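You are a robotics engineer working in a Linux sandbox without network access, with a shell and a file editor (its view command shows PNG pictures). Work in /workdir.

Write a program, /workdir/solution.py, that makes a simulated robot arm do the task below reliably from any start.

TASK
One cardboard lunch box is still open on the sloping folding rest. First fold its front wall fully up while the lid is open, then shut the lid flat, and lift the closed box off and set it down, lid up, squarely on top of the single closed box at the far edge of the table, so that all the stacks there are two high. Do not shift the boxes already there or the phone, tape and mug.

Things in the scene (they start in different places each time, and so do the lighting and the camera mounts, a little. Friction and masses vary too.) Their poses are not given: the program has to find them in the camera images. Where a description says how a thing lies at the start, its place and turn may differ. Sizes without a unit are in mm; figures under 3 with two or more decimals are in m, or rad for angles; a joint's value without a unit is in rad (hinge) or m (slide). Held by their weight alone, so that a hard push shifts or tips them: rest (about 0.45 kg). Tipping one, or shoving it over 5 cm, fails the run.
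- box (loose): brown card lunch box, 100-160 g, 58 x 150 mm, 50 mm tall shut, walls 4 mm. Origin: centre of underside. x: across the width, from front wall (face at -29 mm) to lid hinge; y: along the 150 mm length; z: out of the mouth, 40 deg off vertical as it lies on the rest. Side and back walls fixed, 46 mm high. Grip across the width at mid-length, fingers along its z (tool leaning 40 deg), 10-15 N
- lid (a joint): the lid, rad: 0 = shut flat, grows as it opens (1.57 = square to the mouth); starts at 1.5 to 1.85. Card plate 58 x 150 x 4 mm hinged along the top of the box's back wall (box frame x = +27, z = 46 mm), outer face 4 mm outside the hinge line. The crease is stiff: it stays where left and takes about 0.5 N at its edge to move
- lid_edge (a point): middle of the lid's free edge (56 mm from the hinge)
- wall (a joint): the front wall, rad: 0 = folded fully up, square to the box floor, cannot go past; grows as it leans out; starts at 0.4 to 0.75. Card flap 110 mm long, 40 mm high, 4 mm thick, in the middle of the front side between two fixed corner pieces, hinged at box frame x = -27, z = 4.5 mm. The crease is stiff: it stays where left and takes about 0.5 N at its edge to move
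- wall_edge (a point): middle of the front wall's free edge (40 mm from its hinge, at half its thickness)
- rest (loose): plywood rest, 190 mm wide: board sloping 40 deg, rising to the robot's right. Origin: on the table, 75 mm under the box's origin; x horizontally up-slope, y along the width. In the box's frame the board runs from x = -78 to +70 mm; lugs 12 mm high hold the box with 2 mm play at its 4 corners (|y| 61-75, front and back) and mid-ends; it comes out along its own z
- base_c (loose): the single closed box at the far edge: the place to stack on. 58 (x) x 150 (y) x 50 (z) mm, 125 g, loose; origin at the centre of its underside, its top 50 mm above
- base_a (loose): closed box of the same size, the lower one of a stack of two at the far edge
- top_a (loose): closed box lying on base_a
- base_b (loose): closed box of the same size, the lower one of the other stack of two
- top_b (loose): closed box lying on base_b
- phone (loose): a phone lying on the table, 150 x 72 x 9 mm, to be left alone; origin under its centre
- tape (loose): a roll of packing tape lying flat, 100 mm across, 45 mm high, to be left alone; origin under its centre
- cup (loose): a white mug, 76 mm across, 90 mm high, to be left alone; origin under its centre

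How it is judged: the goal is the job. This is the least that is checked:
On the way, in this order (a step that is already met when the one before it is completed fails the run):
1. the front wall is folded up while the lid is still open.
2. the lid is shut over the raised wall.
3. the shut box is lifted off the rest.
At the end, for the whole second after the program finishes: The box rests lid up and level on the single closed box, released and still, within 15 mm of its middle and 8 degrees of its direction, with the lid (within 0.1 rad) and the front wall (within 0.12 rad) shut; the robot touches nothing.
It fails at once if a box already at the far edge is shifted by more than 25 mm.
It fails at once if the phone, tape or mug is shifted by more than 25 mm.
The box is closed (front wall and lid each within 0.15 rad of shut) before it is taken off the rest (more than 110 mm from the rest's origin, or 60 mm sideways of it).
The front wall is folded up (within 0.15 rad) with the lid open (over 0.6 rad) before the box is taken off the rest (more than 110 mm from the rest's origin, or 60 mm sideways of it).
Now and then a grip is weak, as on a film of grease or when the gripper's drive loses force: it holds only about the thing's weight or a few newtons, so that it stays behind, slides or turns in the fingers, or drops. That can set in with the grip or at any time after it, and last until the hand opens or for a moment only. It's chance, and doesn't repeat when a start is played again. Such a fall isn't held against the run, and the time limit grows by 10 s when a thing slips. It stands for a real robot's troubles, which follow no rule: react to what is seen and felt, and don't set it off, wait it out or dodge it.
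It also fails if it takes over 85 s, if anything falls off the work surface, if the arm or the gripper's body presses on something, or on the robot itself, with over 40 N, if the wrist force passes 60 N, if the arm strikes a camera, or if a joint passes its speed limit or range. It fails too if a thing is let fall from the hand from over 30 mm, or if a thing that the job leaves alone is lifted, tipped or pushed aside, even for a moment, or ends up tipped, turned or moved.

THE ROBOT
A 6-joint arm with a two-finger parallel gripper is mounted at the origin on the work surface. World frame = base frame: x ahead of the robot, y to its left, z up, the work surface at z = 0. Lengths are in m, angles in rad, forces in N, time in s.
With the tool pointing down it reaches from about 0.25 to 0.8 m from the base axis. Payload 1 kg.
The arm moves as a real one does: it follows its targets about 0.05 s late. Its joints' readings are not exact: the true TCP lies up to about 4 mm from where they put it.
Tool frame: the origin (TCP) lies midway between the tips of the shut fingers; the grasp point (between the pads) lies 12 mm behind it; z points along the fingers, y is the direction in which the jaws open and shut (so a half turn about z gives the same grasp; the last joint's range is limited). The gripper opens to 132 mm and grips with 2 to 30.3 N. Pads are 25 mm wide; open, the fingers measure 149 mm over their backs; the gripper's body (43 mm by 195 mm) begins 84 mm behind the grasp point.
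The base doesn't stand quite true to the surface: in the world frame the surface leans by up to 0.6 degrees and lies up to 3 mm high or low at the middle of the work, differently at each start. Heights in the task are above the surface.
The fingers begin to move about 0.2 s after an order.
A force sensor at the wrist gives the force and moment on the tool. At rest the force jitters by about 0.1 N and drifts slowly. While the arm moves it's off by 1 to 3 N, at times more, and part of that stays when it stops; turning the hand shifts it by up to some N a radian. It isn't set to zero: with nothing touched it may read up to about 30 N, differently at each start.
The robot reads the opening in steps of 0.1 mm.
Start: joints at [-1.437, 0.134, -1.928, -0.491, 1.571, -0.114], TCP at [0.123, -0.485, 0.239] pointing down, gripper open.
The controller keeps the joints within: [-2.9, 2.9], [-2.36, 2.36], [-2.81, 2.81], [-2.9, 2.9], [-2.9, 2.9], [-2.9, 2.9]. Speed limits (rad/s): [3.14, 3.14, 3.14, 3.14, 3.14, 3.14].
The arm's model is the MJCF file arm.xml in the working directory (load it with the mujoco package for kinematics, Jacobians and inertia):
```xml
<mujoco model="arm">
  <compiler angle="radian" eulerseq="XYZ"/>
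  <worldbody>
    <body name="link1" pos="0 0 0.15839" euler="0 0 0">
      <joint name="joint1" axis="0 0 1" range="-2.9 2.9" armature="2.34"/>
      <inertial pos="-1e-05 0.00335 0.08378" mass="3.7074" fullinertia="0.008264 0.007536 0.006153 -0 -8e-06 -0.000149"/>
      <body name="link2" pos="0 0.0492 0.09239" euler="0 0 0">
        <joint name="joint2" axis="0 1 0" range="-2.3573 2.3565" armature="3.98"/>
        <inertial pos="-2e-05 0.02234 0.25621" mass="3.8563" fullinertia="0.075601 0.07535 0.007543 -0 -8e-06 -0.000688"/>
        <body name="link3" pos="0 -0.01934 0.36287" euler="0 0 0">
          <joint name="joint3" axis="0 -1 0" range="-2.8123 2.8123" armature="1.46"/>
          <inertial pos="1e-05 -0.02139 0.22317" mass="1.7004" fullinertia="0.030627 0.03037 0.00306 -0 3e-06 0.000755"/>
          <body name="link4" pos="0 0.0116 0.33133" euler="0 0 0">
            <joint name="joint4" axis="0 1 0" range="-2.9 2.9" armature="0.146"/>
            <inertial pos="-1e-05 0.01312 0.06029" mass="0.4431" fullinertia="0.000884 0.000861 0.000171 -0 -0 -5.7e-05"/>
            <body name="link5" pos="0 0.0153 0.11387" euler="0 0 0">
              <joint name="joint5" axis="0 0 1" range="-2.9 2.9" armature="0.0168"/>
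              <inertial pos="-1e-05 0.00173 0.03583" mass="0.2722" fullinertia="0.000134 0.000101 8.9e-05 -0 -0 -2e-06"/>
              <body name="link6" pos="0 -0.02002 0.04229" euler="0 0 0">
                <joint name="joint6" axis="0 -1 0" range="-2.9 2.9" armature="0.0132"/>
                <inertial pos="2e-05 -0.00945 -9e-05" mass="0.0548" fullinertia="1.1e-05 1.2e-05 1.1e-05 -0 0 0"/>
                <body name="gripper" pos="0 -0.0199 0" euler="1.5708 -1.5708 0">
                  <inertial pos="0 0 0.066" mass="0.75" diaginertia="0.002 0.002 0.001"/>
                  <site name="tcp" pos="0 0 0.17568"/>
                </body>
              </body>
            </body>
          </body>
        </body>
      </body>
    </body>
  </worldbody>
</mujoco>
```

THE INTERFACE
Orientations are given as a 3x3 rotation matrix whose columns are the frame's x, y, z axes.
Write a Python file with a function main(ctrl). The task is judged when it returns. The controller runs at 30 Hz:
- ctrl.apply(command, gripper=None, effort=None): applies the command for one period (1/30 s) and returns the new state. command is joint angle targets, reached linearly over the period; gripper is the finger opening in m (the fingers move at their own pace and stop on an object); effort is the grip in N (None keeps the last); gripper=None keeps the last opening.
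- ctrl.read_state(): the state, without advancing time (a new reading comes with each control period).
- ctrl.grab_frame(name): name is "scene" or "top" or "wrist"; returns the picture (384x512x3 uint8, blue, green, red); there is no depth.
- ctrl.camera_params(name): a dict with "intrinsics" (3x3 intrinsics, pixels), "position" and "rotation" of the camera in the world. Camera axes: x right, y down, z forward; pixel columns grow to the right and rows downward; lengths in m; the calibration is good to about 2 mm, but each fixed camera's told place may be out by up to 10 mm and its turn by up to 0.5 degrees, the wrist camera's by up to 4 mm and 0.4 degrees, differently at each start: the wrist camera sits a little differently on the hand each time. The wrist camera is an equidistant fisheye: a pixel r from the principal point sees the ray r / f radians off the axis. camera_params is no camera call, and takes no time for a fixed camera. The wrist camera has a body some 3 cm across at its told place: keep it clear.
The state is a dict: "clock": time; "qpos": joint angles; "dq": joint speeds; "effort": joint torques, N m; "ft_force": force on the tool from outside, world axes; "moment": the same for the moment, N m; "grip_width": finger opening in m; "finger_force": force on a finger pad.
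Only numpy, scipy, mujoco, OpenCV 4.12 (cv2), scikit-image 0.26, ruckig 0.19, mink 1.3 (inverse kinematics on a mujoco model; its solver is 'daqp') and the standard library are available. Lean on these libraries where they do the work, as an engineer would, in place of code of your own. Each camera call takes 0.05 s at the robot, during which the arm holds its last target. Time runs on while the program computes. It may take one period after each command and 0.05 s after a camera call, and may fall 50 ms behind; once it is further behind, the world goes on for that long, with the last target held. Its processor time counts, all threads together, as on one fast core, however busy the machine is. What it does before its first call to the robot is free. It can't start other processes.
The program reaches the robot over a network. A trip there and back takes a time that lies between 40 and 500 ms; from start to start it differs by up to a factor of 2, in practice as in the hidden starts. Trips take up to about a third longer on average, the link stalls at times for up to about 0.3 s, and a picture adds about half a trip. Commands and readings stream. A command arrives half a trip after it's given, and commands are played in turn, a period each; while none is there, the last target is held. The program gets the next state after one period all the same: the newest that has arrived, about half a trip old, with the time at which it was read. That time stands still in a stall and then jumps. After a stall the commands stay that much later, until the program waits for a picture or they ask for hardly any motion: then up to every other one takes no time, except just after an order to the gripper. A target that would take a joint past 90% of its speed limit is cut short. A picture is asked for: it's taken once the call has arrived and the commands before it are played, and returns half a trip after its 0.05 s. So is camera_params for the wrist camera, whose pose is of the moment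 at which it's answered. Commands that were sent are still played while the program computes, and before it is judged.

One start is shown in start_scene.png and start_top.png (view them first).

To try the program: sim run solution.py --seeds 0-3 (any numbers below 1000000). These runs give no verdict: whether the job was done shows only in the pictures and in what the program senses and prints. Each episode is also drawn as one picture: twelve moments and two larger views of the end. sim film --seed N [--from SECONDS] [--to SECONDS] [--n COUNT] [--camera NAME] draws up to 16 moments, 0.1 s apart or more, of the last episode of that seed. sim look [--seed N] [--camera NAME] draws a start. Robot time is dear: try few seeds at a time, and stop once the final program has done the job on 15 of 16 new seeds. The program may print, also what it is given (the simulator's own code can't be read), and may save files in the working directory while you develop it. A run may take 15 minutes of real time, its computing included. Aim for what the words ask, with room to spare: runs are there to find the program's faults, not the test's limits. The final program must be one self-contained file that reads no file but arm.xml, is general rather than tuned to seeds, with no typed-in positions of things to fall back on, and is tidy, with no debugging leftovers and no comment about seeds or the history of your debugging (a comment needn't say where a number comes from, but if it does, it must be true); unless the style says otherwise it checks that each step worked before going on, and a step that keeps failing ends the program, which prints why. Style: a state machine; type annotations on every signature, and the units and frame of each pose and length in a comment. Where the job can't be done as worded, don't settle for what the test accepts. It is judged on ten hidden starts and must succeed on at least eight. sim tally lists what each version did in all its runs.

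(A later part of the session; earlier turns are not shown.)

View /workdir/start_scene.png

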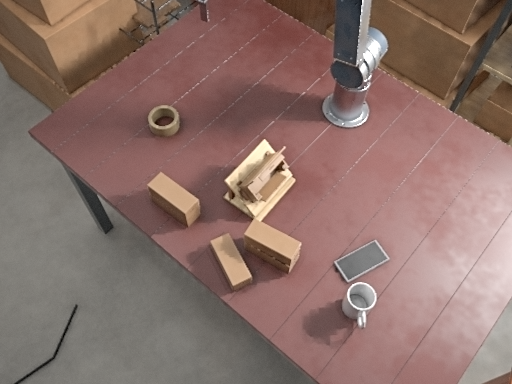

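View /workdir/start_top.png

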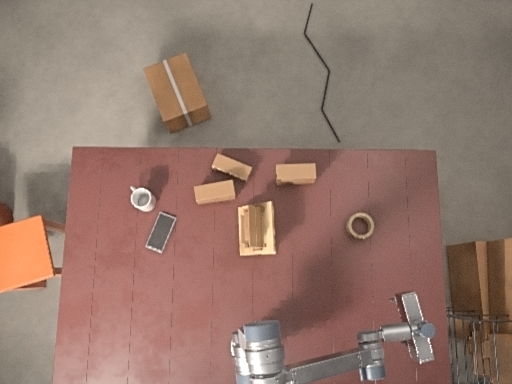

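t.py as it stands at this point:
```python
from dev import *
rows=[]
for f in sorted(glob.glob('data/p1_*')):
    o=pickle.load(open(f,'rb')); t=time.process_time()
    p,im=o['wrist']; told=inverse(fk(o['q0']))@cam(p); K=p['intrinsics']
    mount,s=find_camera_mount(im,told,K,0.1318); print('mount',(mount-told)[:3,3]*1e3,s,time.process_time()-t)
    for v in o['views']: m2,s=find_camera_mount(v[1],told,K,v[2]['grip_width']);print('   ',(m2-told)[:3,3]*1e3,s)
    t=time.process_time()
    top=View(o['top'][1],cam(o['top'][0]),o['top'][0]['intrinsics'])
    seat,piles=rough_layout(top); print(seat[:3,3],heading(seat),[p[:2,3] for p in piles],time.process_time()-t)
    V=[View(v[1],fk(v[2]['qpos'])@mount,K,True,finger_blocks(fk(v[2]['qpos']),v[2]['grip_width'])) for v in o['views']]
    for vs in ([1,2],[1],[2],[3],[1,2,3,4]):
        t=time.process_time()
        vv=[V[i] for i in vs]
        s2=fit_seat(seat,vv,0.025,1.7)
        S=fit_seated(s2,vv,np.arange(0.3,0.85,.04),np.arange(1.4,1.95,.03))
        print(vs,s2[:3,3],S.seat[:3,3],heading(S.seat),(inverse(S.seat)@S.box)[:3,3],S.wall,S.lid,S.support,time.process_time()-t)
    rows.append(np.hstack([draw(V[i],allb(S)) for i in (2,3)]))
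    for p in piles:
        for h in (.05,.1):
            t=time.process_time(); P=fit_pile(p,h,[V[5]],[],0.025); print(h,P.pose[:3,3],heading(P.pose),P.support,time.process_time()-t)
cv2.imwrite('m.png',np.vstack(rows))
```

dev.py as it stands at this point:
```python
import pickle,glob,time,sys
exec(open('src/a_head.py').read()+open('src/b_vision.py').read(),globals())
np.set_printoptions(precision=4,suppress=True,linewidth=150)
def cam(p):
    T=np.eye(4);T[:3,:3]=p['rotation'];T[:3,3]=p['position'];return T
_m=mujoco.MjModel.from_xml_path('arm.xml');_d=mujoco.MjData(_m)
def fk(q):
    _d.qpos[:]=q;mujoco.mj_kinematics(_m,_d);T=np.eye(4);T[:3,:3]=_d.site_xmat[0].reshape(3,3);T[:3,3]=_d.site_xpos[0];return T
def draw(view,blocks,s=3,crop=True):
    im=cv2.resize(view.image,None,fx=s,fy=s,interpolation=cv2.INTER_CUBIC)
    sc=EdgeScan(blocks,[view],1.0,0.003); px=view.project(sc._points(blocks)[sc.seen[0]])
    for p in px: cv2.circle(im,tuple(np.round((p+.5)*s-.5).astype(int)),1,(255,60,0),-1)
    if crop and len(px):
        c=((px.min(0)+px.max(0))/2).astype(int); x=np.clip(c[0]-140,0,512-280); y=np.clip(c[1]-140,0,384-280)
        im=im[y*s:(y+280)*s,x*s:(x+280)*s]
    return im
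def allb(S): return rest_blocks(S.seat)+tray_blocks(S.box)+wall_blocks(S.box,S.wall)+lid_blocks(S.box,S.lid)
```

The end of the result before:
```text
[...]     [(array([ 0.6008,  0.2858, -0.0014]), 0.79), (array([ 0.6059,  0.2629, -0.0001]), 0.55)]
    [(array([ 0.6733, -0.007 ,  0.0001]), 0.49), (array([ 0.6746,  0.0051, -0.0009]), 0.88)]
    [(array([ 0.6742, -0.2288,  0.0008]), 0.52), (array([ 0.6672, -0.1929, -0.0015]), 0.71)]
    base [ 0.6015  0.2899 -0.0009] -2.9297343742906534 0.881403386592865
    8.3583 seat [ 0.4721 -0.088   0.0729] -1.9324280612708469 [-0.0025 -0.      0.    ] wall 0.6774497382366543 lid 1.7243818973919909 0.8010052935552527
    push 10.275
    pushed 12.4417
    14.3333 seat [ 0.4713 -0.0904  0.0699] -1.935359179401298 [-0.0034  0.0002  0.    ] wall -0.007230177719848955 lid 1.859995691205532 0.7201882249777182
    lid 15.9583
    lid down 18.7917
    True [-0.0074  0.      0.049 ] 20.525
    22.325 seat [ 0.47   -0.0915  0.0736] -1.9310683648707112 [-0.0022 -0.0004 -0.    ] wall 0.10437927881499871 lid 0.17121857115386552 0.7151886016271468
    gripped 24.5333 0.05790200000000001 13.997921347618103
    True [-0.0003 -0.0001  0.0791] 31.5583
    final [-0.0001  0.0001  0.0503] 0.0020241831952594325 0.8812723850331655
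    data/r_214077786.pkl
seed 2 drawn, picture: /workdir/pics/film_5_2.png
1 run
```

```bash
cd /workdir; cat > show.py <<'E'
import sys,pickle,cv2,numpy as np
from dev import fk
def load(f): return pickle.load(open(f,'rb'))
def frames(f,out='m.png',sel=None):
    o=load(f); ims=[]
    for n,im,st,k in o['frames']:
        im=im.copy(); cv2.putText(im,f"{len(ims)} {st['clock'] if st else 0:.1f}",(5,20),0,.6,(0,255,255),2); ims.append(im)
    if sel: ims=[ims[i] for i in sel if i<len(ims)]
    while len(ims)%4: ims.append(ims[0]*0)
    cv2.imwrite(out,np.vstack([np.hstack(ims[i:i+4]) for i in range(0,len(ims),4)]))
def trace(f,t0,t1,k=3):
    o=load(f); L=[l for l in o['log'] if t0<=l[2]['clock']<=t1]; f0=L[0][2]['ft_force']
    for q,g,s in L[::k]:
        print(f"{s['clock']:.2f}",np.round(fk(s['qpos'])[:3,3]*1e3,1),np.round((fk(q)-fk(s['qpos']))[:3,3]*1e3,1),np.round(s['ft_force']-f0,2),round(s['finger_force'],2),round(s['grip_width'],4),g)
if __name__=='__main__':
    if len(sys.argv)==2: frames(sys.argv[1])
    else: trace(sys.argv[1],*map(float,sys.argv[2:4]),int(sys.argv[4]) if len(sys.argv)>4 else 3)
E
f=data/r_214077786.pkl; python show.py $f; python show.py $f 9.5 13.5; python show.py $f 15.5 21.2;  python show.py $f 23.5 26 ; python show.py $f 29.5 32.5; sim film --seed 2 --from 15.5 --to 21 --n 12 --camera wrist
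```

View /workdir/m.png

```text
9.50 [497.9 -27.6 159.1] [ -5.8  -8.6 -16.7] [0. 0. 0.] 0.0 0.1318 0.132
9.60 [494.  -34.6 148.5] [ -4.7  -8.7 -15.1] [ 0.31 -0.26 -0.12] 0.0 0.1318 0.132
9.62 [493.6 -35.8 147.1] [ -7.  -14.6 -22.7] [-0.19  0.32 -0.06] 0.0 0.1318 0.132
9.80 [489.1 -44.3 135.1] [ -5.3 -13.2 -19.8] [-0.52  0.86 -0.01] 0.0 0.1318 0.132
9.90 [490.7 -48.6 130.9] [ -9.5 -15.8 -24.3] [0.46 0.52 1.2 ] 0.0 0.1318 0.132
10.00 [486.2 -56.1 120.1] [ -7.1 -13.7 -20.2] [-0.65  0.83  1.07] 0.0 0.1318 0.132
10.10 [483.2 -63.3 110.7] [ -5.3  -9.7 -15. ] [0.32 0.17 0.1 ] 0.0 0.1318 0.132
10.20 [480.8 -69.1 103.1] [-3.3 -5.1 -9. ] [-0.38 -0.11  0.29] 0.0 0.1318 0.132
10.31 [479.  -73.   97.7] [-1.6 -1.2 -3.7] [0.26 0.24 0.06] 0.0 0.1318 0.132
10.41 [478.  -74.3  95.3] [-0.7 -0.1 -1. ] [-0.11  0.48  0.32] 0.0 0.1318 0.132
10.51 [478.  -74.4  95. ] [-0.9 -0.7 -0.2] [0.17 0.62 0.54] 0.0 0.1318 0.132
10.60 [477.9 -74.5  95. ] [-1.3 -1.8  0.9] [0.01 0.74 0.52] 0.0 0.1318 0.132
10.70 [476.9 -75.3  94.4] [-0.8 -2.6  2.9] [0.4 1.2 0.4] 0.0 0.1318 0.132
10.81 [475.5 -77.   94.4] [-0.2 -2.6  4.6] [0.02 0.76 0.18] 0.0 0.1318 0.132
10.90 [475.1 -78.8  96.3] [-0.4 -2.7  4.2] [0.07 0.53 0.78] 0.0 0.1318 0.132
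11.00 [474.8 -80.4  98.8] [-0.8 -2.9  3.3] [0.59 2.   0.07] 0.67 0.1318 0.132
11.10 [474.4 -82.1 101. ] [-1.  -2.9  2.8] [0.24 2.23 0.2 ] 0.69 0.1318 0.132
11.20 [473.7 -83.9 102.8] [-1.  -2.8  2.5] [0.65 2.26 0.49] 0.66 0.1318 0.132
11.30 [473.  -85.8 104.5] [-1.  -2.7  2.4] [0.35 2.25 0.45] 0.66 0.1318 0.132
11.40 [472.4 -87.7 106.2] [-1.  -2.6  2.4] [0.6  1.97 0.52] 0.65 0.1318 0.132
11.50 [471.7 -89.5 107.8] [-1.  -2.6  2.3] [0.41 2.1  0.27] 0.63 0.1318 0.132
11.60 [471.1 -91.3 109.5] [-1.  -2.6  2.3] [0.5  2.2  0.36] 0.61 0.1318 0.132
11.70 [470.4 -93.1 111.1] [-1.  -2.6  2.2] [0.63 2.39 0.51] 0.59 0.1318 0.132
11.81 [469.7 -95.1 112.8] [-0.8 -2.1  1.9] [0.78 1.75 0.88] 0.51 0.1318 0.132
11.90 [469.1 -96.7 114.2] [-0.6 -1.5  1.4] [0.41 1.7  0.83] 0.45 0.1318 0.132
12.00 [468.6 -98.  115.3] [-0.2 -0.6  0.7] [0.51 1.57 0.79] 0.4 0.1318 0.132
12.10 [468.3 -98.7 115.9] [-0.  -0.   0.1] [0.58 1.69 0.48] 0.39 0.1318 0.132
12.20 [468.3 -98.8 116.1] [ 0.   0.1 -0. ] [0.42 1.67 0.52] 0.36 0.1318 0.132
12.44 [468.3 -98.8 116.1] [ 0.   0.1 -0. ] [0.59 1.59 0.38] 0.36 0.1318 0.132
12.54 [468.3 -98.8 116.1] [ 0.2  0.6 -0.4] [0.45 1.67 0.56] 0.37 0.1318 0.132
12.64 [468.3 -98.8 116.1] [ 1.4  3.8 -2.7] [0.42 1.51 0.57] 0.37 0.1318 0.132
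12.74 [468.3 -98.4 115.8] [ 3.7  9.5 -3.8] [0.59 0.46 1.01] 0.19 0.1318 0.132
12.85 [469.3 -92.7 112.5] [ 6.5 12.1  4.6] [-0.14  1.19  0.31] 0.0 0.1318 0.132
12.94 [472.4 -84.7 113.9] [ 8.  12.9 15.7] [-0.02  0.51  0.34] 0.0 0.1318 0.132
13.04 [476.4 -75.4 121.9] [ 8.5 11.9 23.7] [-0.31  0.74  0.01] 0.0 0.1318 0.132
13.14 [481.7 -66.8 138. ] [ 6.9 11.7 23.4] [0.61 0.79 0.87] 0.0 0.1318 0.132
13.25 [486.9 -57.8 156.6] [ 4.3 11.7 16.6] [0.19 1.63 0.94] 0.0 0.1318 0.132
13.34 [490.1 -49.8 169.1] [ 1.9 13.8  8.1] [0.26 0.47 0.23] 0.0 0.1318 0.132
13.44 [492.  -40.1 176.1] [-1.5 15.6 -0.3] [0.24 0.61 0.85] 0.0 0.1318 0.132
15.53 [485.4 -61.1 204.4] [-4.2 -5.7 -9.4] [0. 0. 0.] 0.0 0.0005 0.0
15.62 [483.3 -65.1 200. ] [ -3.9  -6.3 -10.9] [0.03 0.03 0.27] 0.0 0.0005 0.0
15.73 [480.1 -70.5 191.9] [-2.1 -4.6 -7.4] [0.13 0.44 0.09] 0.0 0.0005 0.0
15.82 [478.  -74.6 185.8] [-0.8 -2.6 -4. ] [-0.17  0.25 -0.26] 0.0 0.0005 0.0
15.93 [476.9 -77.2 182.1] [ 0.1 -0.5 -0.9] [ 0.17  0.3  -0.24] 0.0 0.0005 0.0
16.02 [476.8 -77.9 181.2] [ 0.2  0.3 -0. ] [-0.15  0.   -0.3 ] 0.0 0.0005 0.0
16.12 [476.9 -77.9 181.2] [ 0.2  0.8 -0.5] [-0.08  0.23 -0.3 ] 0.0 0.0005 0.0
16.23 [476.9 -77.9 181.1] [ 0.8  2.1 -1.5] [-0.25  0.07 -0.02] 0.0 0.0005 0.0
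16.33 [476.7 -77.9 179.6] [ 1.8  4.3 -1.8] [ 0.1   0.01 -0.  ] 0.0 0.0005 0.0
16.43 [476.5 -76.7 177.3] [ 3.   5.8 -2. ] [ 0.12  0.02 -0.32] 0.0 0.0005 0.0
16.52 [477.4 -73.3 174.5] [ 3.2  5.2 -1.7] [-0.02 -0.38 -0.59] 0.0 0.0005 0.0
16.62 [479.4 -69.6 172.5] [ 2.3  4.4 -2.3] [-0.72  0.4  -0.06] 0.25 0.0005 0.0
16.73 [480.9 -66.3 170.3] [ 1.8  3.8 -2.7] [-0.98 -0.3  -0.1 ] 0.24 0.0005 0.0
16.79 [481.8 -64.2 168.7] [ 2.   4.5 -3.7] [-0.66 -0.19  0.01] 0.23 0.0005 0.0
16.79 [481.8 -64.2 168.7] [ 3.   7.2 -6.4] [-0.66 -0.19  0.01] 0.23 0.0005 0.0
17.03 [483.4 -60.1 165.2] [ 2.3  5.7 -5.7] [-0.38 -0.55  0.09] 0.24 0.0005 0.0
17.12 [484.4 -58.1 163.5] [ 2.2  6.  -7. ] [-0.86  0.37 -0.19] 0.25 0.0005 0.0
17.23 [485.5 -55.2 160.5] [ 1.9  5.1 -7.3] [-0.58  0.47 -0.09] 0.25 0.0005 0.0
17.33 [486.5 -52.5 157. ] [ 1.5  4.3 -7.3] [-0.42  0.38  0.14] 0.24 0.0005 0.0
17.43 [487.2 -50.5 154.1] [ 1.4  3.8 -7.9] [-0.42  0.23 -0.19] 0.24 0.0005 0.0
17.52 [487.9 -48.7 150.7] [ 1.1  3.2 -8.3] [-0.43  0.19 -0.03] 0.24 0.0005 0.0
17.63 [488.6 -46.9 146.9] [ 0.8  2.4 -8.3] [-0.36 -0.27  0.35] 0.23 0.0005 0.0
17.73 [489.3 -45.7 143.7] [ 0.4  1.8 -8.9] [-0.76 -0.07 -0.15] 0.23 0.0005 0.0
17.82 [490.2 -44.6 140.4] [-0.5  1.  -9.5] [-0.41  0.4   0.07] 0.23 0.0005 0.0
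17.93 [491.3 -43.9 137.2] [ -1.7   0.3 -10.3] [-0.91  0.03  0.02] 0.22 0.0005 0.0
18.02 [491.6 -43.5 133.4] [ -2.1  -0.4 -10.4] [-0.22 -0.37  0.42] 0.23 0.0005 0.0
18.12 [490.9 -43.5 128.9] [-1.7 -1.  -9.8] [0.34 0.13 0.2 ] 0.23 0.0005 0.0
18.23 [490.3 -43.6 124.6] [-1.4 -1.9 -9.2] [ 0.74 -0.18  0.09] 0.23 0.0005 0.0
18.32 [489.8 -43.6 120.4] [-1.4 -3.2 -8.8] [ 0.46 -0.06  0.41] 0.22 0.0005 0.0
18.43 [489.3 -43.6 116.4] [-1.5 -4.7 -8.2] [-0.06  0.01  0.46] 0.21 0.0005 0.0
18.53 [488.7 -44.1 112.2] [-1.5 -5.6 -6.6] [ 0.15  0.42 -0.47] 0.21 0.0005 0.0
18.62 [488.1 -45.9 108.9] [-1.2 -4.7 -4.8] [-0.18  0.1   0.12] 0.22 0.0005 0.0
18.73 [487.2 -48.1 105.9] [-0.4 -2.8 -2.3] [-0.04  0.33  0.16] 0.21 0.0005 0.0
18.82 [486.7 -49.7 104. ] [ 0.  -1.2 -0.5] [ 0.16  1.06 -0.45] 0.24 0.0005 0.0
18.93 [486.6 -50.5 103.4] [ 0.1 -0.4  0.2] [-0.12  0.85 -0.53] 0.23 0.0005 0.0
18.97 [486.7 -50.6 103.3] [ 0.1 -0.3  0.2] [-0.06  1.06 -0.36] 0.23 0.0005 0.0
18.97 [486.7 -50.6 103.3] [ 0.1 -0.3  0.2] [-0.06  1.06 -0.36] 0.23 0.0005 0.0
19.23 [486.7 -50.8 103.4] [ 0.  -0.1  0.1] [-0.12  1.01 -0.24] 0.23 0.0005 0.0
19.32 [486.7 -50.9 103.4] [ 0.  -0.2 -0. ] [-0.26  1.12 -0.28] 0.24 0.0005 0.0
19.43 [486.8 -51.  103.5] [-0.1 -0.2 -0.3] [-0.23  0.63 -0.58] 0.14 0.0005 0.0
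19.53 [487.  -51.2 103.6] [-0.4 -0.2 -0.7] [ 0.06  0.55 -0.35] 0.1 0.0005 0.0
19.62 [486.9 -51.4 103.5] [-0.4 -0.3 -0.8] [ 0.12  0.79 -0.43] 0.24 0.0005 0.0
19.73 [486.7 -51.6 103. ] [-0.4 -0.3 -0.7] [ 0.43  0.4  -0.2 ] 0.23 0.0005 0.0
19.82 [486.6 -51.9 102.5] [-0.3 -0.3 -0.5] [ 0.48  0.54 -0.14] 0.23 0.0005 0.0
19.93 [486.4 -52.1 102.2] [-0.2 -0.3 -0.5] [ 0.33  0.6  -0.37] 0.23 0.0005 0.0
20.02 [486.3 -52.3 101.9] [-0.2 -0.3 -0.4] [ 0.51  0.55 -0.1 ] 0.23 0.0005 0.0
20.13 [486.2 -52.6 101.5] [-0.1 -0.3 -0.4] [ 0.48  0.63 -0.36] 0.23 0.0005 0.0
20.23 [486.  -52.8 101.2] [-0.1 -0.3 -0.4] [ 0.59  0.78 -0.49] 0.24 0.0005 0.0
20.32 [485.9 -53.  100.9] [-0.1 -0.3 -0.4] [ 0.5   0.56 -0.27] 0.24 0.0005 0.0
20.43 [485.8 -53.2 100.5] [-0.1 -0.3 -0.3] [ 0.36  0.64 -0.33] 0.24 0.0005 0.0
20.52 [485.8 -53.3 100.4] [-0.2 -0.5 -0.5] [-0.88  2.06  1.92] 1.45 0.0005 0.0
20.62 [485.9 -53.4 100.4] [-0.2 -0.1 -0.2] [-1.31  3.09  3.42] 2.28 0.0005 0.0
20.73 [486.  -53.5 100.4] [0.4 1.6 1.5] [-0.86  2.87  3.63] 2.3 0.0005 0.0
20.82 [485.7 -53.6 100.3] [2.  5.2 4.9] [2.14 1.94 4.7 ] 2.72 0.0005 0.0
20.93 [484.4 -52.8 100.4] [5.  8.6 9.1] [-0.38 -0.08 -0.58] 0.0 0.0005 0.0
21.02 [485.4 -48.4 103.8] [5.3 7.7 9.1] [-0.02  0.86 -0.12] 0.0 0.0005 0.0
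21.12 [489.  -43.3 110. ] [2.3 4.2 4.5] [-0.07  0.11 -0.11] 0.0 0.0005 0.0
23.52 [481.4 -62.7 110. ] [ -3.4  -6.7 -12.1] [0. 0. 0.] 0.0 0.084 0.084
23.62 [478.8 -68.8 102. ] [-2.1 -4.  -8.3] [ 0.95 -0.22 -0.05] 0.0 0.084 0.084
23.73 [477.3 -72.7  96.7] [-1.1 -1.3 -4.5] [ 0.7  -0.47  0.15] 0.0 0.084 0.084
23.82 [476.5 -74.2  93.7] [-0.3  0.2 -1.6] [ 0.58 -0.61  0.08] 0.0 0.084 0.084
23.93 [476.5 -74.3  93. ] [-0.2  0.3 -0.9] [ 0.49 -0.35  0.18] 0.0 0.084 0.0
24.02 [476.4 -74.3  92.8] [-0.2  0.3 -0.8] [ 0.47 -0.28  0.19] 0.0 0.084 0.0
24.12 [476.3 -74.3  92.5] [-0.1  0.3 -0.5] [ 0.95 -0.19  0.39] 0.0 0.084 0.0
24.23 [476.2 -74.3  92.3] [-0.   0.3 -0.2] [ 0.75 -0.32  0.37] 0.0 0.0773 0.0
24.32 [476.9 -75.7  93.5] [-0.7  1.6 -1.4] [ 2.68 -3.14  6.2 ] 14.02 0.0579 0.0
24.43 [477.1 -75.6  93.5] [-0.8  1.5 -1.4] [-1.52 -1.52  9.3 ] 14.0 0.0579 0.0
24.53 [477.1 -75.6  93.5] [-0.8  1.5 -1.4] [-1.47 -1.55  9.38] 14.0 0.0579 0.0
24.62 [477.1 -75.6  93.5] [-0.8  1.5 -1.4] [-1.38 -1.5   9.45] 14.0 0.0579 0.0
24.88 [477.1 -75.6  93.5] [-0.8  1.6 -1.4] [-1.38 -1.56  9.4 ] 14.0 0.0579 0.0
24.98 [477.1 -75.6  93.5] [-0.8  1.6 -1.1] [-1.43 -1.59  9.44] 14.0 0.0579 0.0
25.06 [477.1 -75.6  93.5] [-0.7  2.   0.8] [-1.43 -1.58  9.36] 14.0 0.0579 0.0
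25.06 [477.1 -75.6  93.5] [-0.2  3.1  4.6] [-1.43 -1.58  9.36] 14.0 0.0579 0.0
25.27 [477.  -75.6  93.5] [ 0.8  5.5 10. ] [ 3.62 -1.89  8.3 ] 14.01 0.0579 0.0
25.38 [475.1 -74.9  93.6] [ 4.3  8.8 15.9] [ 1.24 -0.95 -0.32] 13.97 0.0579 0.0
25.48 [473.8 -73.3  97.1] [ 7.3 11.9 17.6] [ 0.42 -1.07 -1.74] 13.98 0.0579 0.0
25.58 [476.8 -68.9 105.7] [ 5.9 11.5 12.3] [ 0.69 -0.45 -0.84] 13.98 0.0579 0.0
25.68 [479.9 -63.8 112.6] [3.6 8.8 7.1] [ 0.86 -0.27 -0.76] 13.98 0.0579 0.0
25.77 [482.3 -58.7 117.3] [1.5 4.3 2.8] [ 0.62 -0.31 -0.85] 13.98 0.0579 0.0
25.88 [483.5 -55.3 119.4] [0.3 1.  0.7] [ 0.82 -0.26 -1.22] 13.98 0.0579 0.0
25.98 [483.8 -54.2 119.9] [-0.  -0.2  0.2] [ 0.75 -0.42 -1.14] 13.98 0.0579 0.0
29.51 [600.9 289.3 107.1] [ 0.6  0.6 -6.5] [0. 0. 0.] 13.98 0.0579 0.0
29.61 [601.1 289.4 101. ] [ 0.4  0.5 -1. ] [-0.4  -0.37 -0.2 ] 13.98 0.0579 0.0
29.71 [601.4 289.5  99.6] [0.1 0.3 0.5] [-0.61 -0.23  0.06] 13.98 0.0579 0.0
29.96 [601.5 289.7  99.7] [-0.   0.2  0.3] [-0.58 -0.47  0.18] 13.98 0.0579 0.0
30.06 [601.5 289.7  99.7] [-0.   0.2  0.1] [-0.59 -0.29  0.03] 13.98 0.0579 0.0
30.16 [601.5 289.7  99.7] [-0.1  0.2 -1.9] [-0.78 -0.24  0.22] 13.98 0.0579 0.0
30.27 [602.4 290.   99.8] [-0.9 -0.1 -6.2] [-0.5  -0.27  0.71] 13.98 0.0579 0.0
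30.36 [602.3 290.   96.3] [-0.9 -0.1 -8.2] [-0.52 -0.52  0.67] 13.98 0.0579 0.0
30.46 [601.6 289.7  89.6] [-0.2  0.2 -6.8] [-0.73 -0.54 -0.2 ] 13.98 0.0579 0.0
30.56 [601.4 289.6  83.6] [ 0.   0.3 -4.2] [-0.27 -0.42 -0.15] 13.98 0.0579 0.0
30.63 [601.3 289.6  80. ] [ 0.2  0.3 -1.9] [-0.91 -0.37 -0.11] 13.98 0.0579 0.0
30.63 [601.3 289.6  80. ] [ 0.2  0.3 -2. ] [-0.91 -0.37 -0.11] 13.98 0.0579 0.0
30.63 [601.3 289.6  80. ] [ 0.2  0.3 -2. ] [-0.91 -0.37 -0.11] 13.98 0.0579 0.0
30.96 [601.5 290.   78.2] [-0.1 -0.1 -0.1] [-0.3  -0.68  2.1 ] 13.98 0.0579 0.0
31.06 [601.5 290.   78.2] [-0.1 -0.1 -0.1] [-0.18 -0.74  2.04] 13.98 0.0579 0.0
31.16 [601.5 290.   78.2] [-0.1 -0.1 -0.1] [-0.23 -0.59  2.1 ] 13.98 0.0579 0.0
31.26 [601.5 290.   78.2] [-0.1 -0.1 -0.3] [-0.24 -0.72  2.1 ] 13.98 0.0579 0.0
31.36 [601.5 290.   78.2] [-0.1 -0.1 -0.5] [-0.21 -0.76  2.08] 13.98 0.0579 0.0
31.46 [601.5 290.   78.2] [-0.1 -0.1 -0.9] [-0.31 -0.69  2.02] 13.98 0.0579 0.0
31.56 [601.7 290.1  78.2] [-0.2 -0.2 -1.3] [-1.37 -0.65  4.15] 13.98 0.0579 0.0
31.66 [602.  290.2  78.1] [-0.5 -0.3 -1.3] [-1.96 -1.09  6.98] 9.98 0.0579 0.072
31.76 [602.  290.2  78.1] [-0.6 -0.3 -1.3] [-2.1  -1.    7.48] 9.98 0.0579 0.072
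31.86 [601.8 290.1  77.8] [-0.4 -0.2 -1. ] [-0.72 -0.19  0.87] 0.0 0.0596 0.072
31.96 [601.6 290.   76.9] [-0.2 -0.1 -0.1] [-0.4  -0.07  1.28] 0.0 0.0702 0.072
32.06 [601.6 290.   76.7] [-0.1 -0.1  1.1] [-0.54 -0.05  1.47] 0.0 0.0718 0.072
32.16 [601.6 290.   76.7] [-0.1 -0.1  7.2] [-0.41 -0.14  1.44] 0.0 0.0719 0.072
32.26 [599.8 289.3  76.7] [ 1.7  0.6 20.4] [-0.18 -0.4   0.59] 0.0 0.0721 0.072
32.36 [597.8 288.6  85.9] [ 3.7  1.3 30.9] [-0.38  0.44  0.92] 0.0 0.0721 0.072
32.46 [598.  288.7 105.4] [ 2.9  3.6 34.4] [-0.52  0.34  0.77] 0.0 0.0721 0.072
picture: /workdir/pics/part_0_2.png
```

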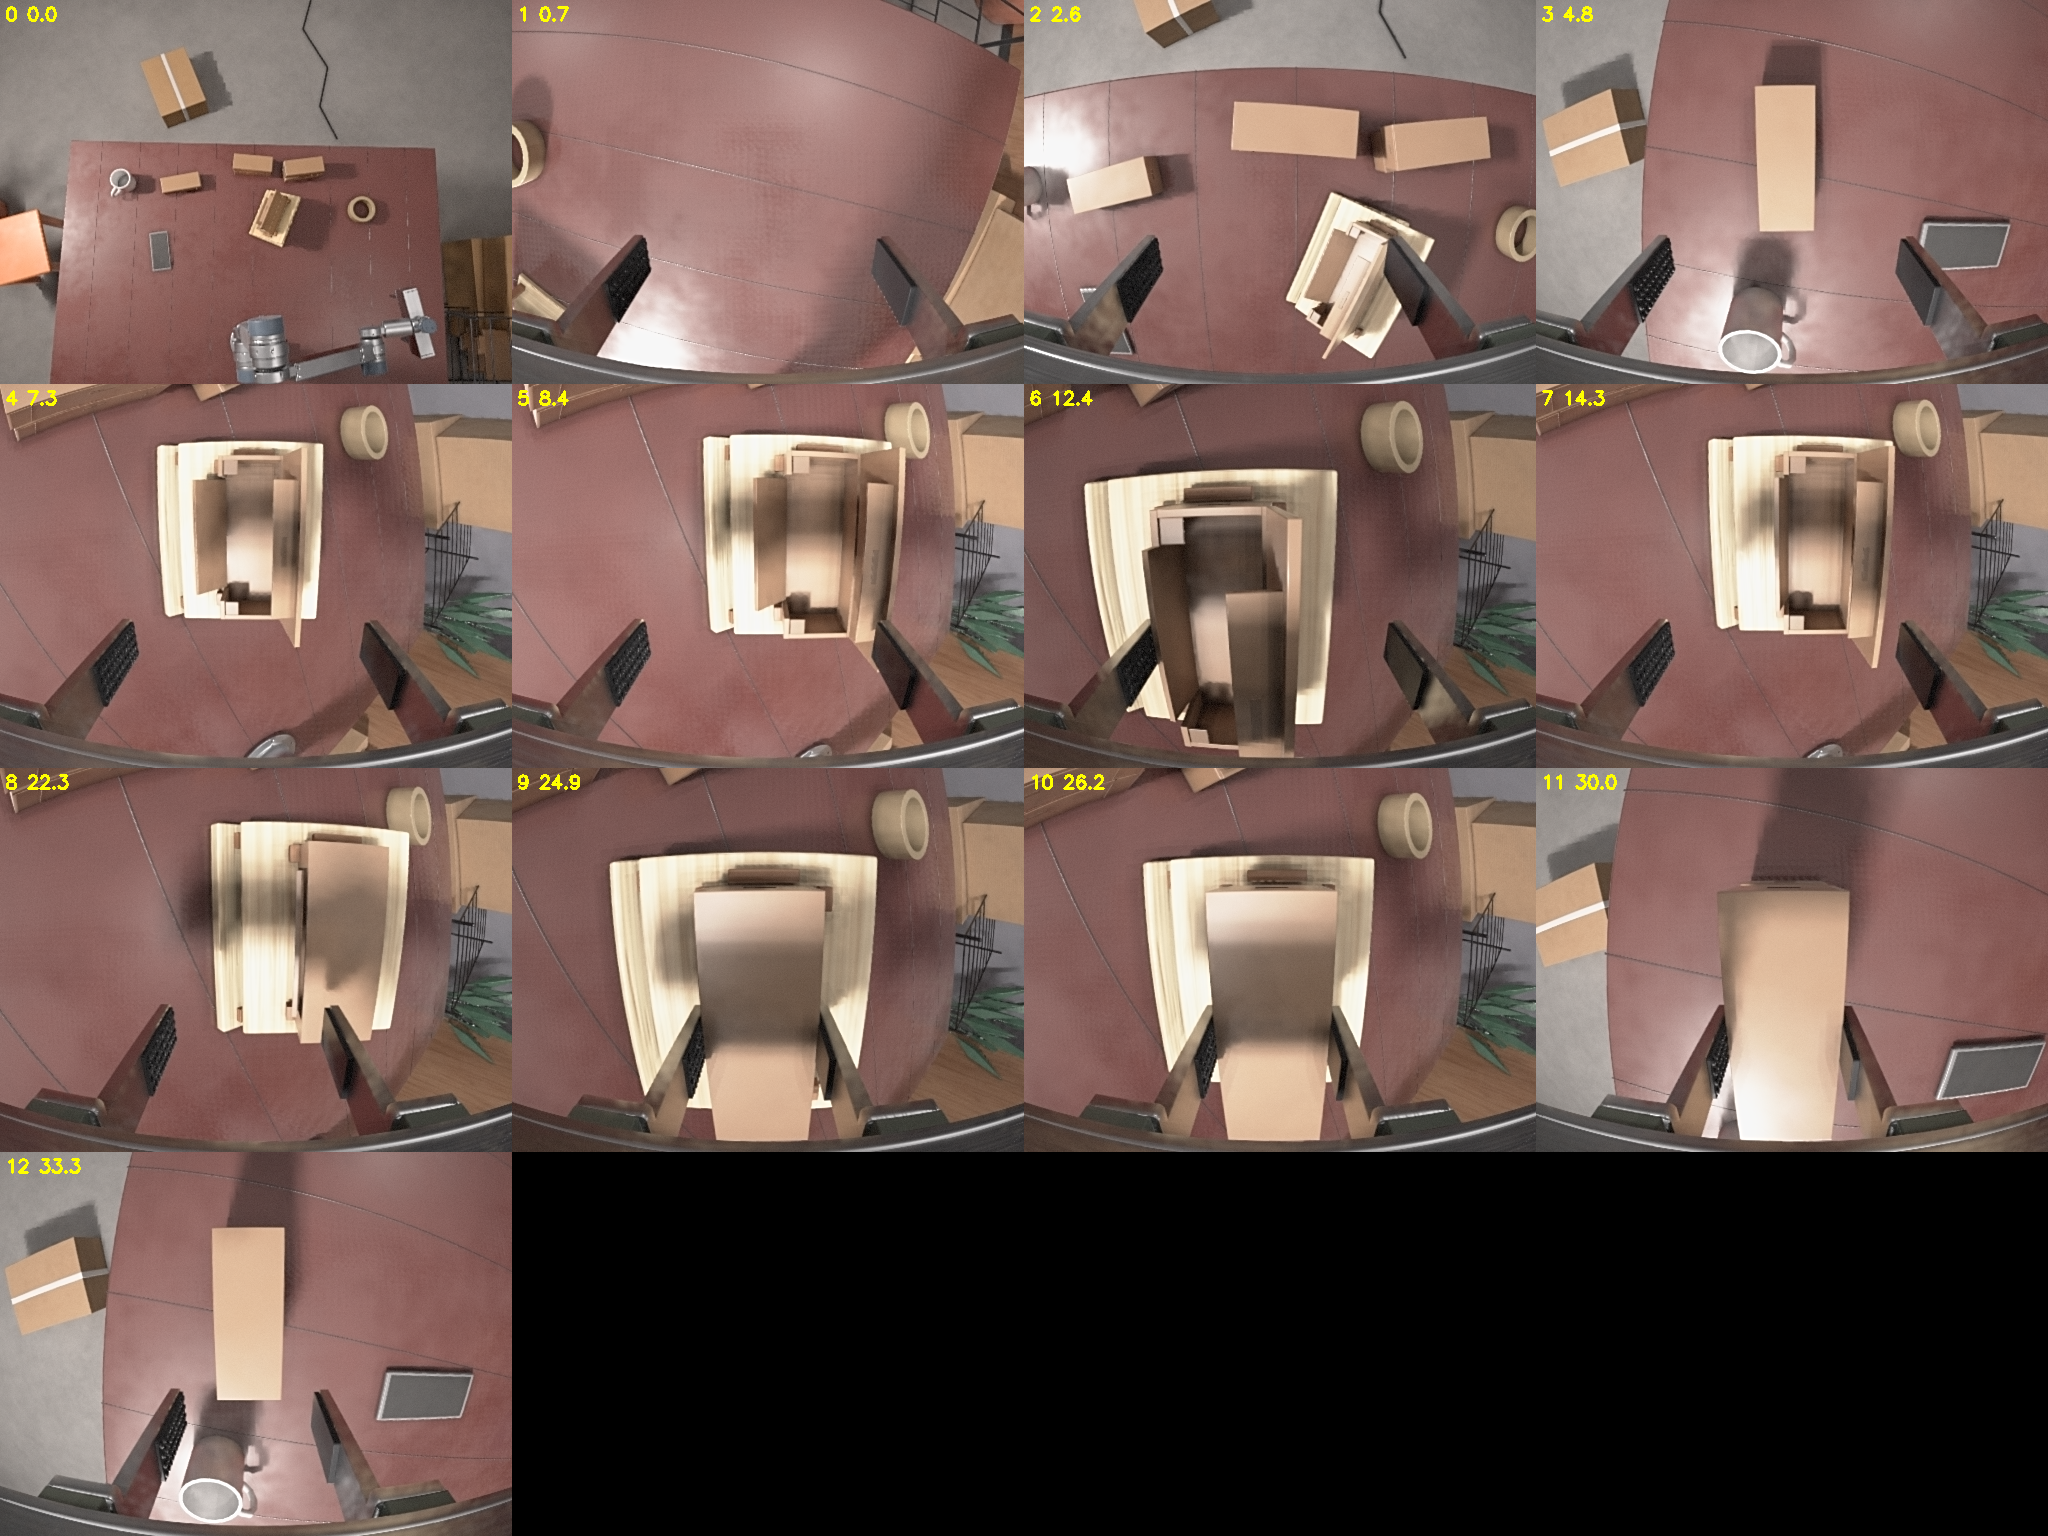

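```bash
cd /workdir; cat > dev.py <<'E'
import pickle,glob,time,sys
exec(open('src/a_head.py').read()+open('src/b_vision.py').read(),globals())
np.set_printoptions(precision=4,suppress=True,linewidth=150)
def cam(p):
    T=np.eye(4);T[:3,:3]=p['rotation'];T[:3,3]=p['position'];return T
_m=mujoco.MjModel.from_xml_path('arm.xml');_d=mujoco.MjData(_m)
def fk(q):
    _d.qpos[:]=q;mujoco.mj_kinematics(_m,_d);T=np.eye(4);T[:3,:3]=_d.site_xmat[0].reshape(3,3);T[:3,3]=_d.site_xpos[0];return T
def draw(view,blocks,s=3,crop=True):
    im=cv2.resize(view.image,None,fx=s,fy=s,interpolation=cv2.INTER_CUBIC)
    sc=EdgeScan(blocks,[view],1.0,0.003); px=view.project(sc._points(blocks)[sc.seen[0]])
    for p in px: cv2.circle(im,tuple(np.round((p+.5)*s-.5).astype(int)),1,(255,60,0),-1)
    if crop:
        c=((px.min(0)+px.max(0))/2).astype(int) if len(px) else (256,192); x=np.clip(c[0]-140,0,512-280); y=np.clip(c[1]-140,0,384-280)
        im=im[y*s:(y+280)*s,x*s:(x+280)*s]
    return im
def allb(S): return rest_blocks(S.seat)+tray_blocks(S.box)+wall_blocks(S.box,S.wall)+lid_blocks(S.box,S.lid)
def views(f):
    o=pickle.load(open(f,'rb')); p=o['params']; K=p['wrist']['intrinsics']; told=inverse(fk(p['s0']['qpos']))@cam(p['wrist'])
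    W=[fr for fr in o['frames'] if fr[0]=='wrist']
    mount,s=find_camera_mount([w[1] for w in W[:2]],told,K,0.1318)
    V=[]
    for n,im,st,k in o['frames']:
        if n=='wrist': T=fk(st['qpos']); V.append(View(im,T@mount,K,True,finger_blocks(T,st['grip_width']))); V[-1].tool=T; V[-1].st=st
        else: V.append(View(im,cam(p[n]),p[n]['intrinsics']))
    return V
def rep(S): print('seat', S.seat[:3, 3], round(heading(S.seat),3), (inverse(S.seat) @ S.box)[:3, 3], 'wall %.3f lid %.3f sup %.2f'%(S.wall, S.lid, S.support))
def grid(ims,n=2):
    ims=list(ims)
    while len(ims)%n: ims.append(ims[0]*0)
    cv2.imwrite('m.png',np.vstack([np.hstack(ims[i:i+n]) for i in range(0,len(ims),n)]))
E
cat > t.py <<'E'
from dev import *
V=views('data/r_214077786.pkl')
seat,_=rough_layout(V[0]); seat=fit_seat(seat,V[4:6],0.028,1.7); ims=[]
for i,l in ((5,1.7),(6,1.7),(7,1.7),(8,0),(9,0)):
    s=fit_seat(seat,[V[i]],0.008,l); S=fit_seated(s,[V[i]],np.arange(0,.85,.03),np.arange(1.4,1.95,.03) if l else np.arange(0,.6,.03)); rep(S); print((inverse(S.box)@V[i].tool)[:3,3])
    if i>5: ims.append(draw(V[i],allb(S)))
grid(ims)
E
python t.py; sim film --seed 2 --from 10.4 --to 13.2 --n 12 --camera wrist
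```

View /workdir/m.png

View /workdir/pics/part_0_2.png

```text
seat [ 0.4724 -0.087   0.0734] -1.931 [-0.0024  0.0001  0.    ] wall 0.673 lid 1.718 sup 0.79
[-0.0469 -0.0356  0.1226]
seat [ 0.4681 -0.0961  0.0711] -1.934 [-0.      0.0003  0.    ] wall 0.151 lid 1.749 sup 0.77
[0.0309 0.0005 0.0328]
seat [ 0.4693 -0.0958  0.0734] -1.934 [-0.0025  0.0001 -0.    ] wall 0.180 lid 1.718 sup 0.79
[-0.0268 -0.0356  0.1302]
seat [ 0.4686 -0.0965  0.0724] -1.931 [-0.0021 -0.0001 -0.    ] wall 0.178 lid 0.003 sup 0.83
[-0.0687 -0.0292  0.1033]
seat [ 0.4688 -0.0964  0.0712] -1.929 [-0.0021 -0.      0.    ] wall 0.048 lid 0.061 sup 0.86
[-0.0006  0.0004  0.0315]
picture: /workdir/pics/part_1_2.png
```

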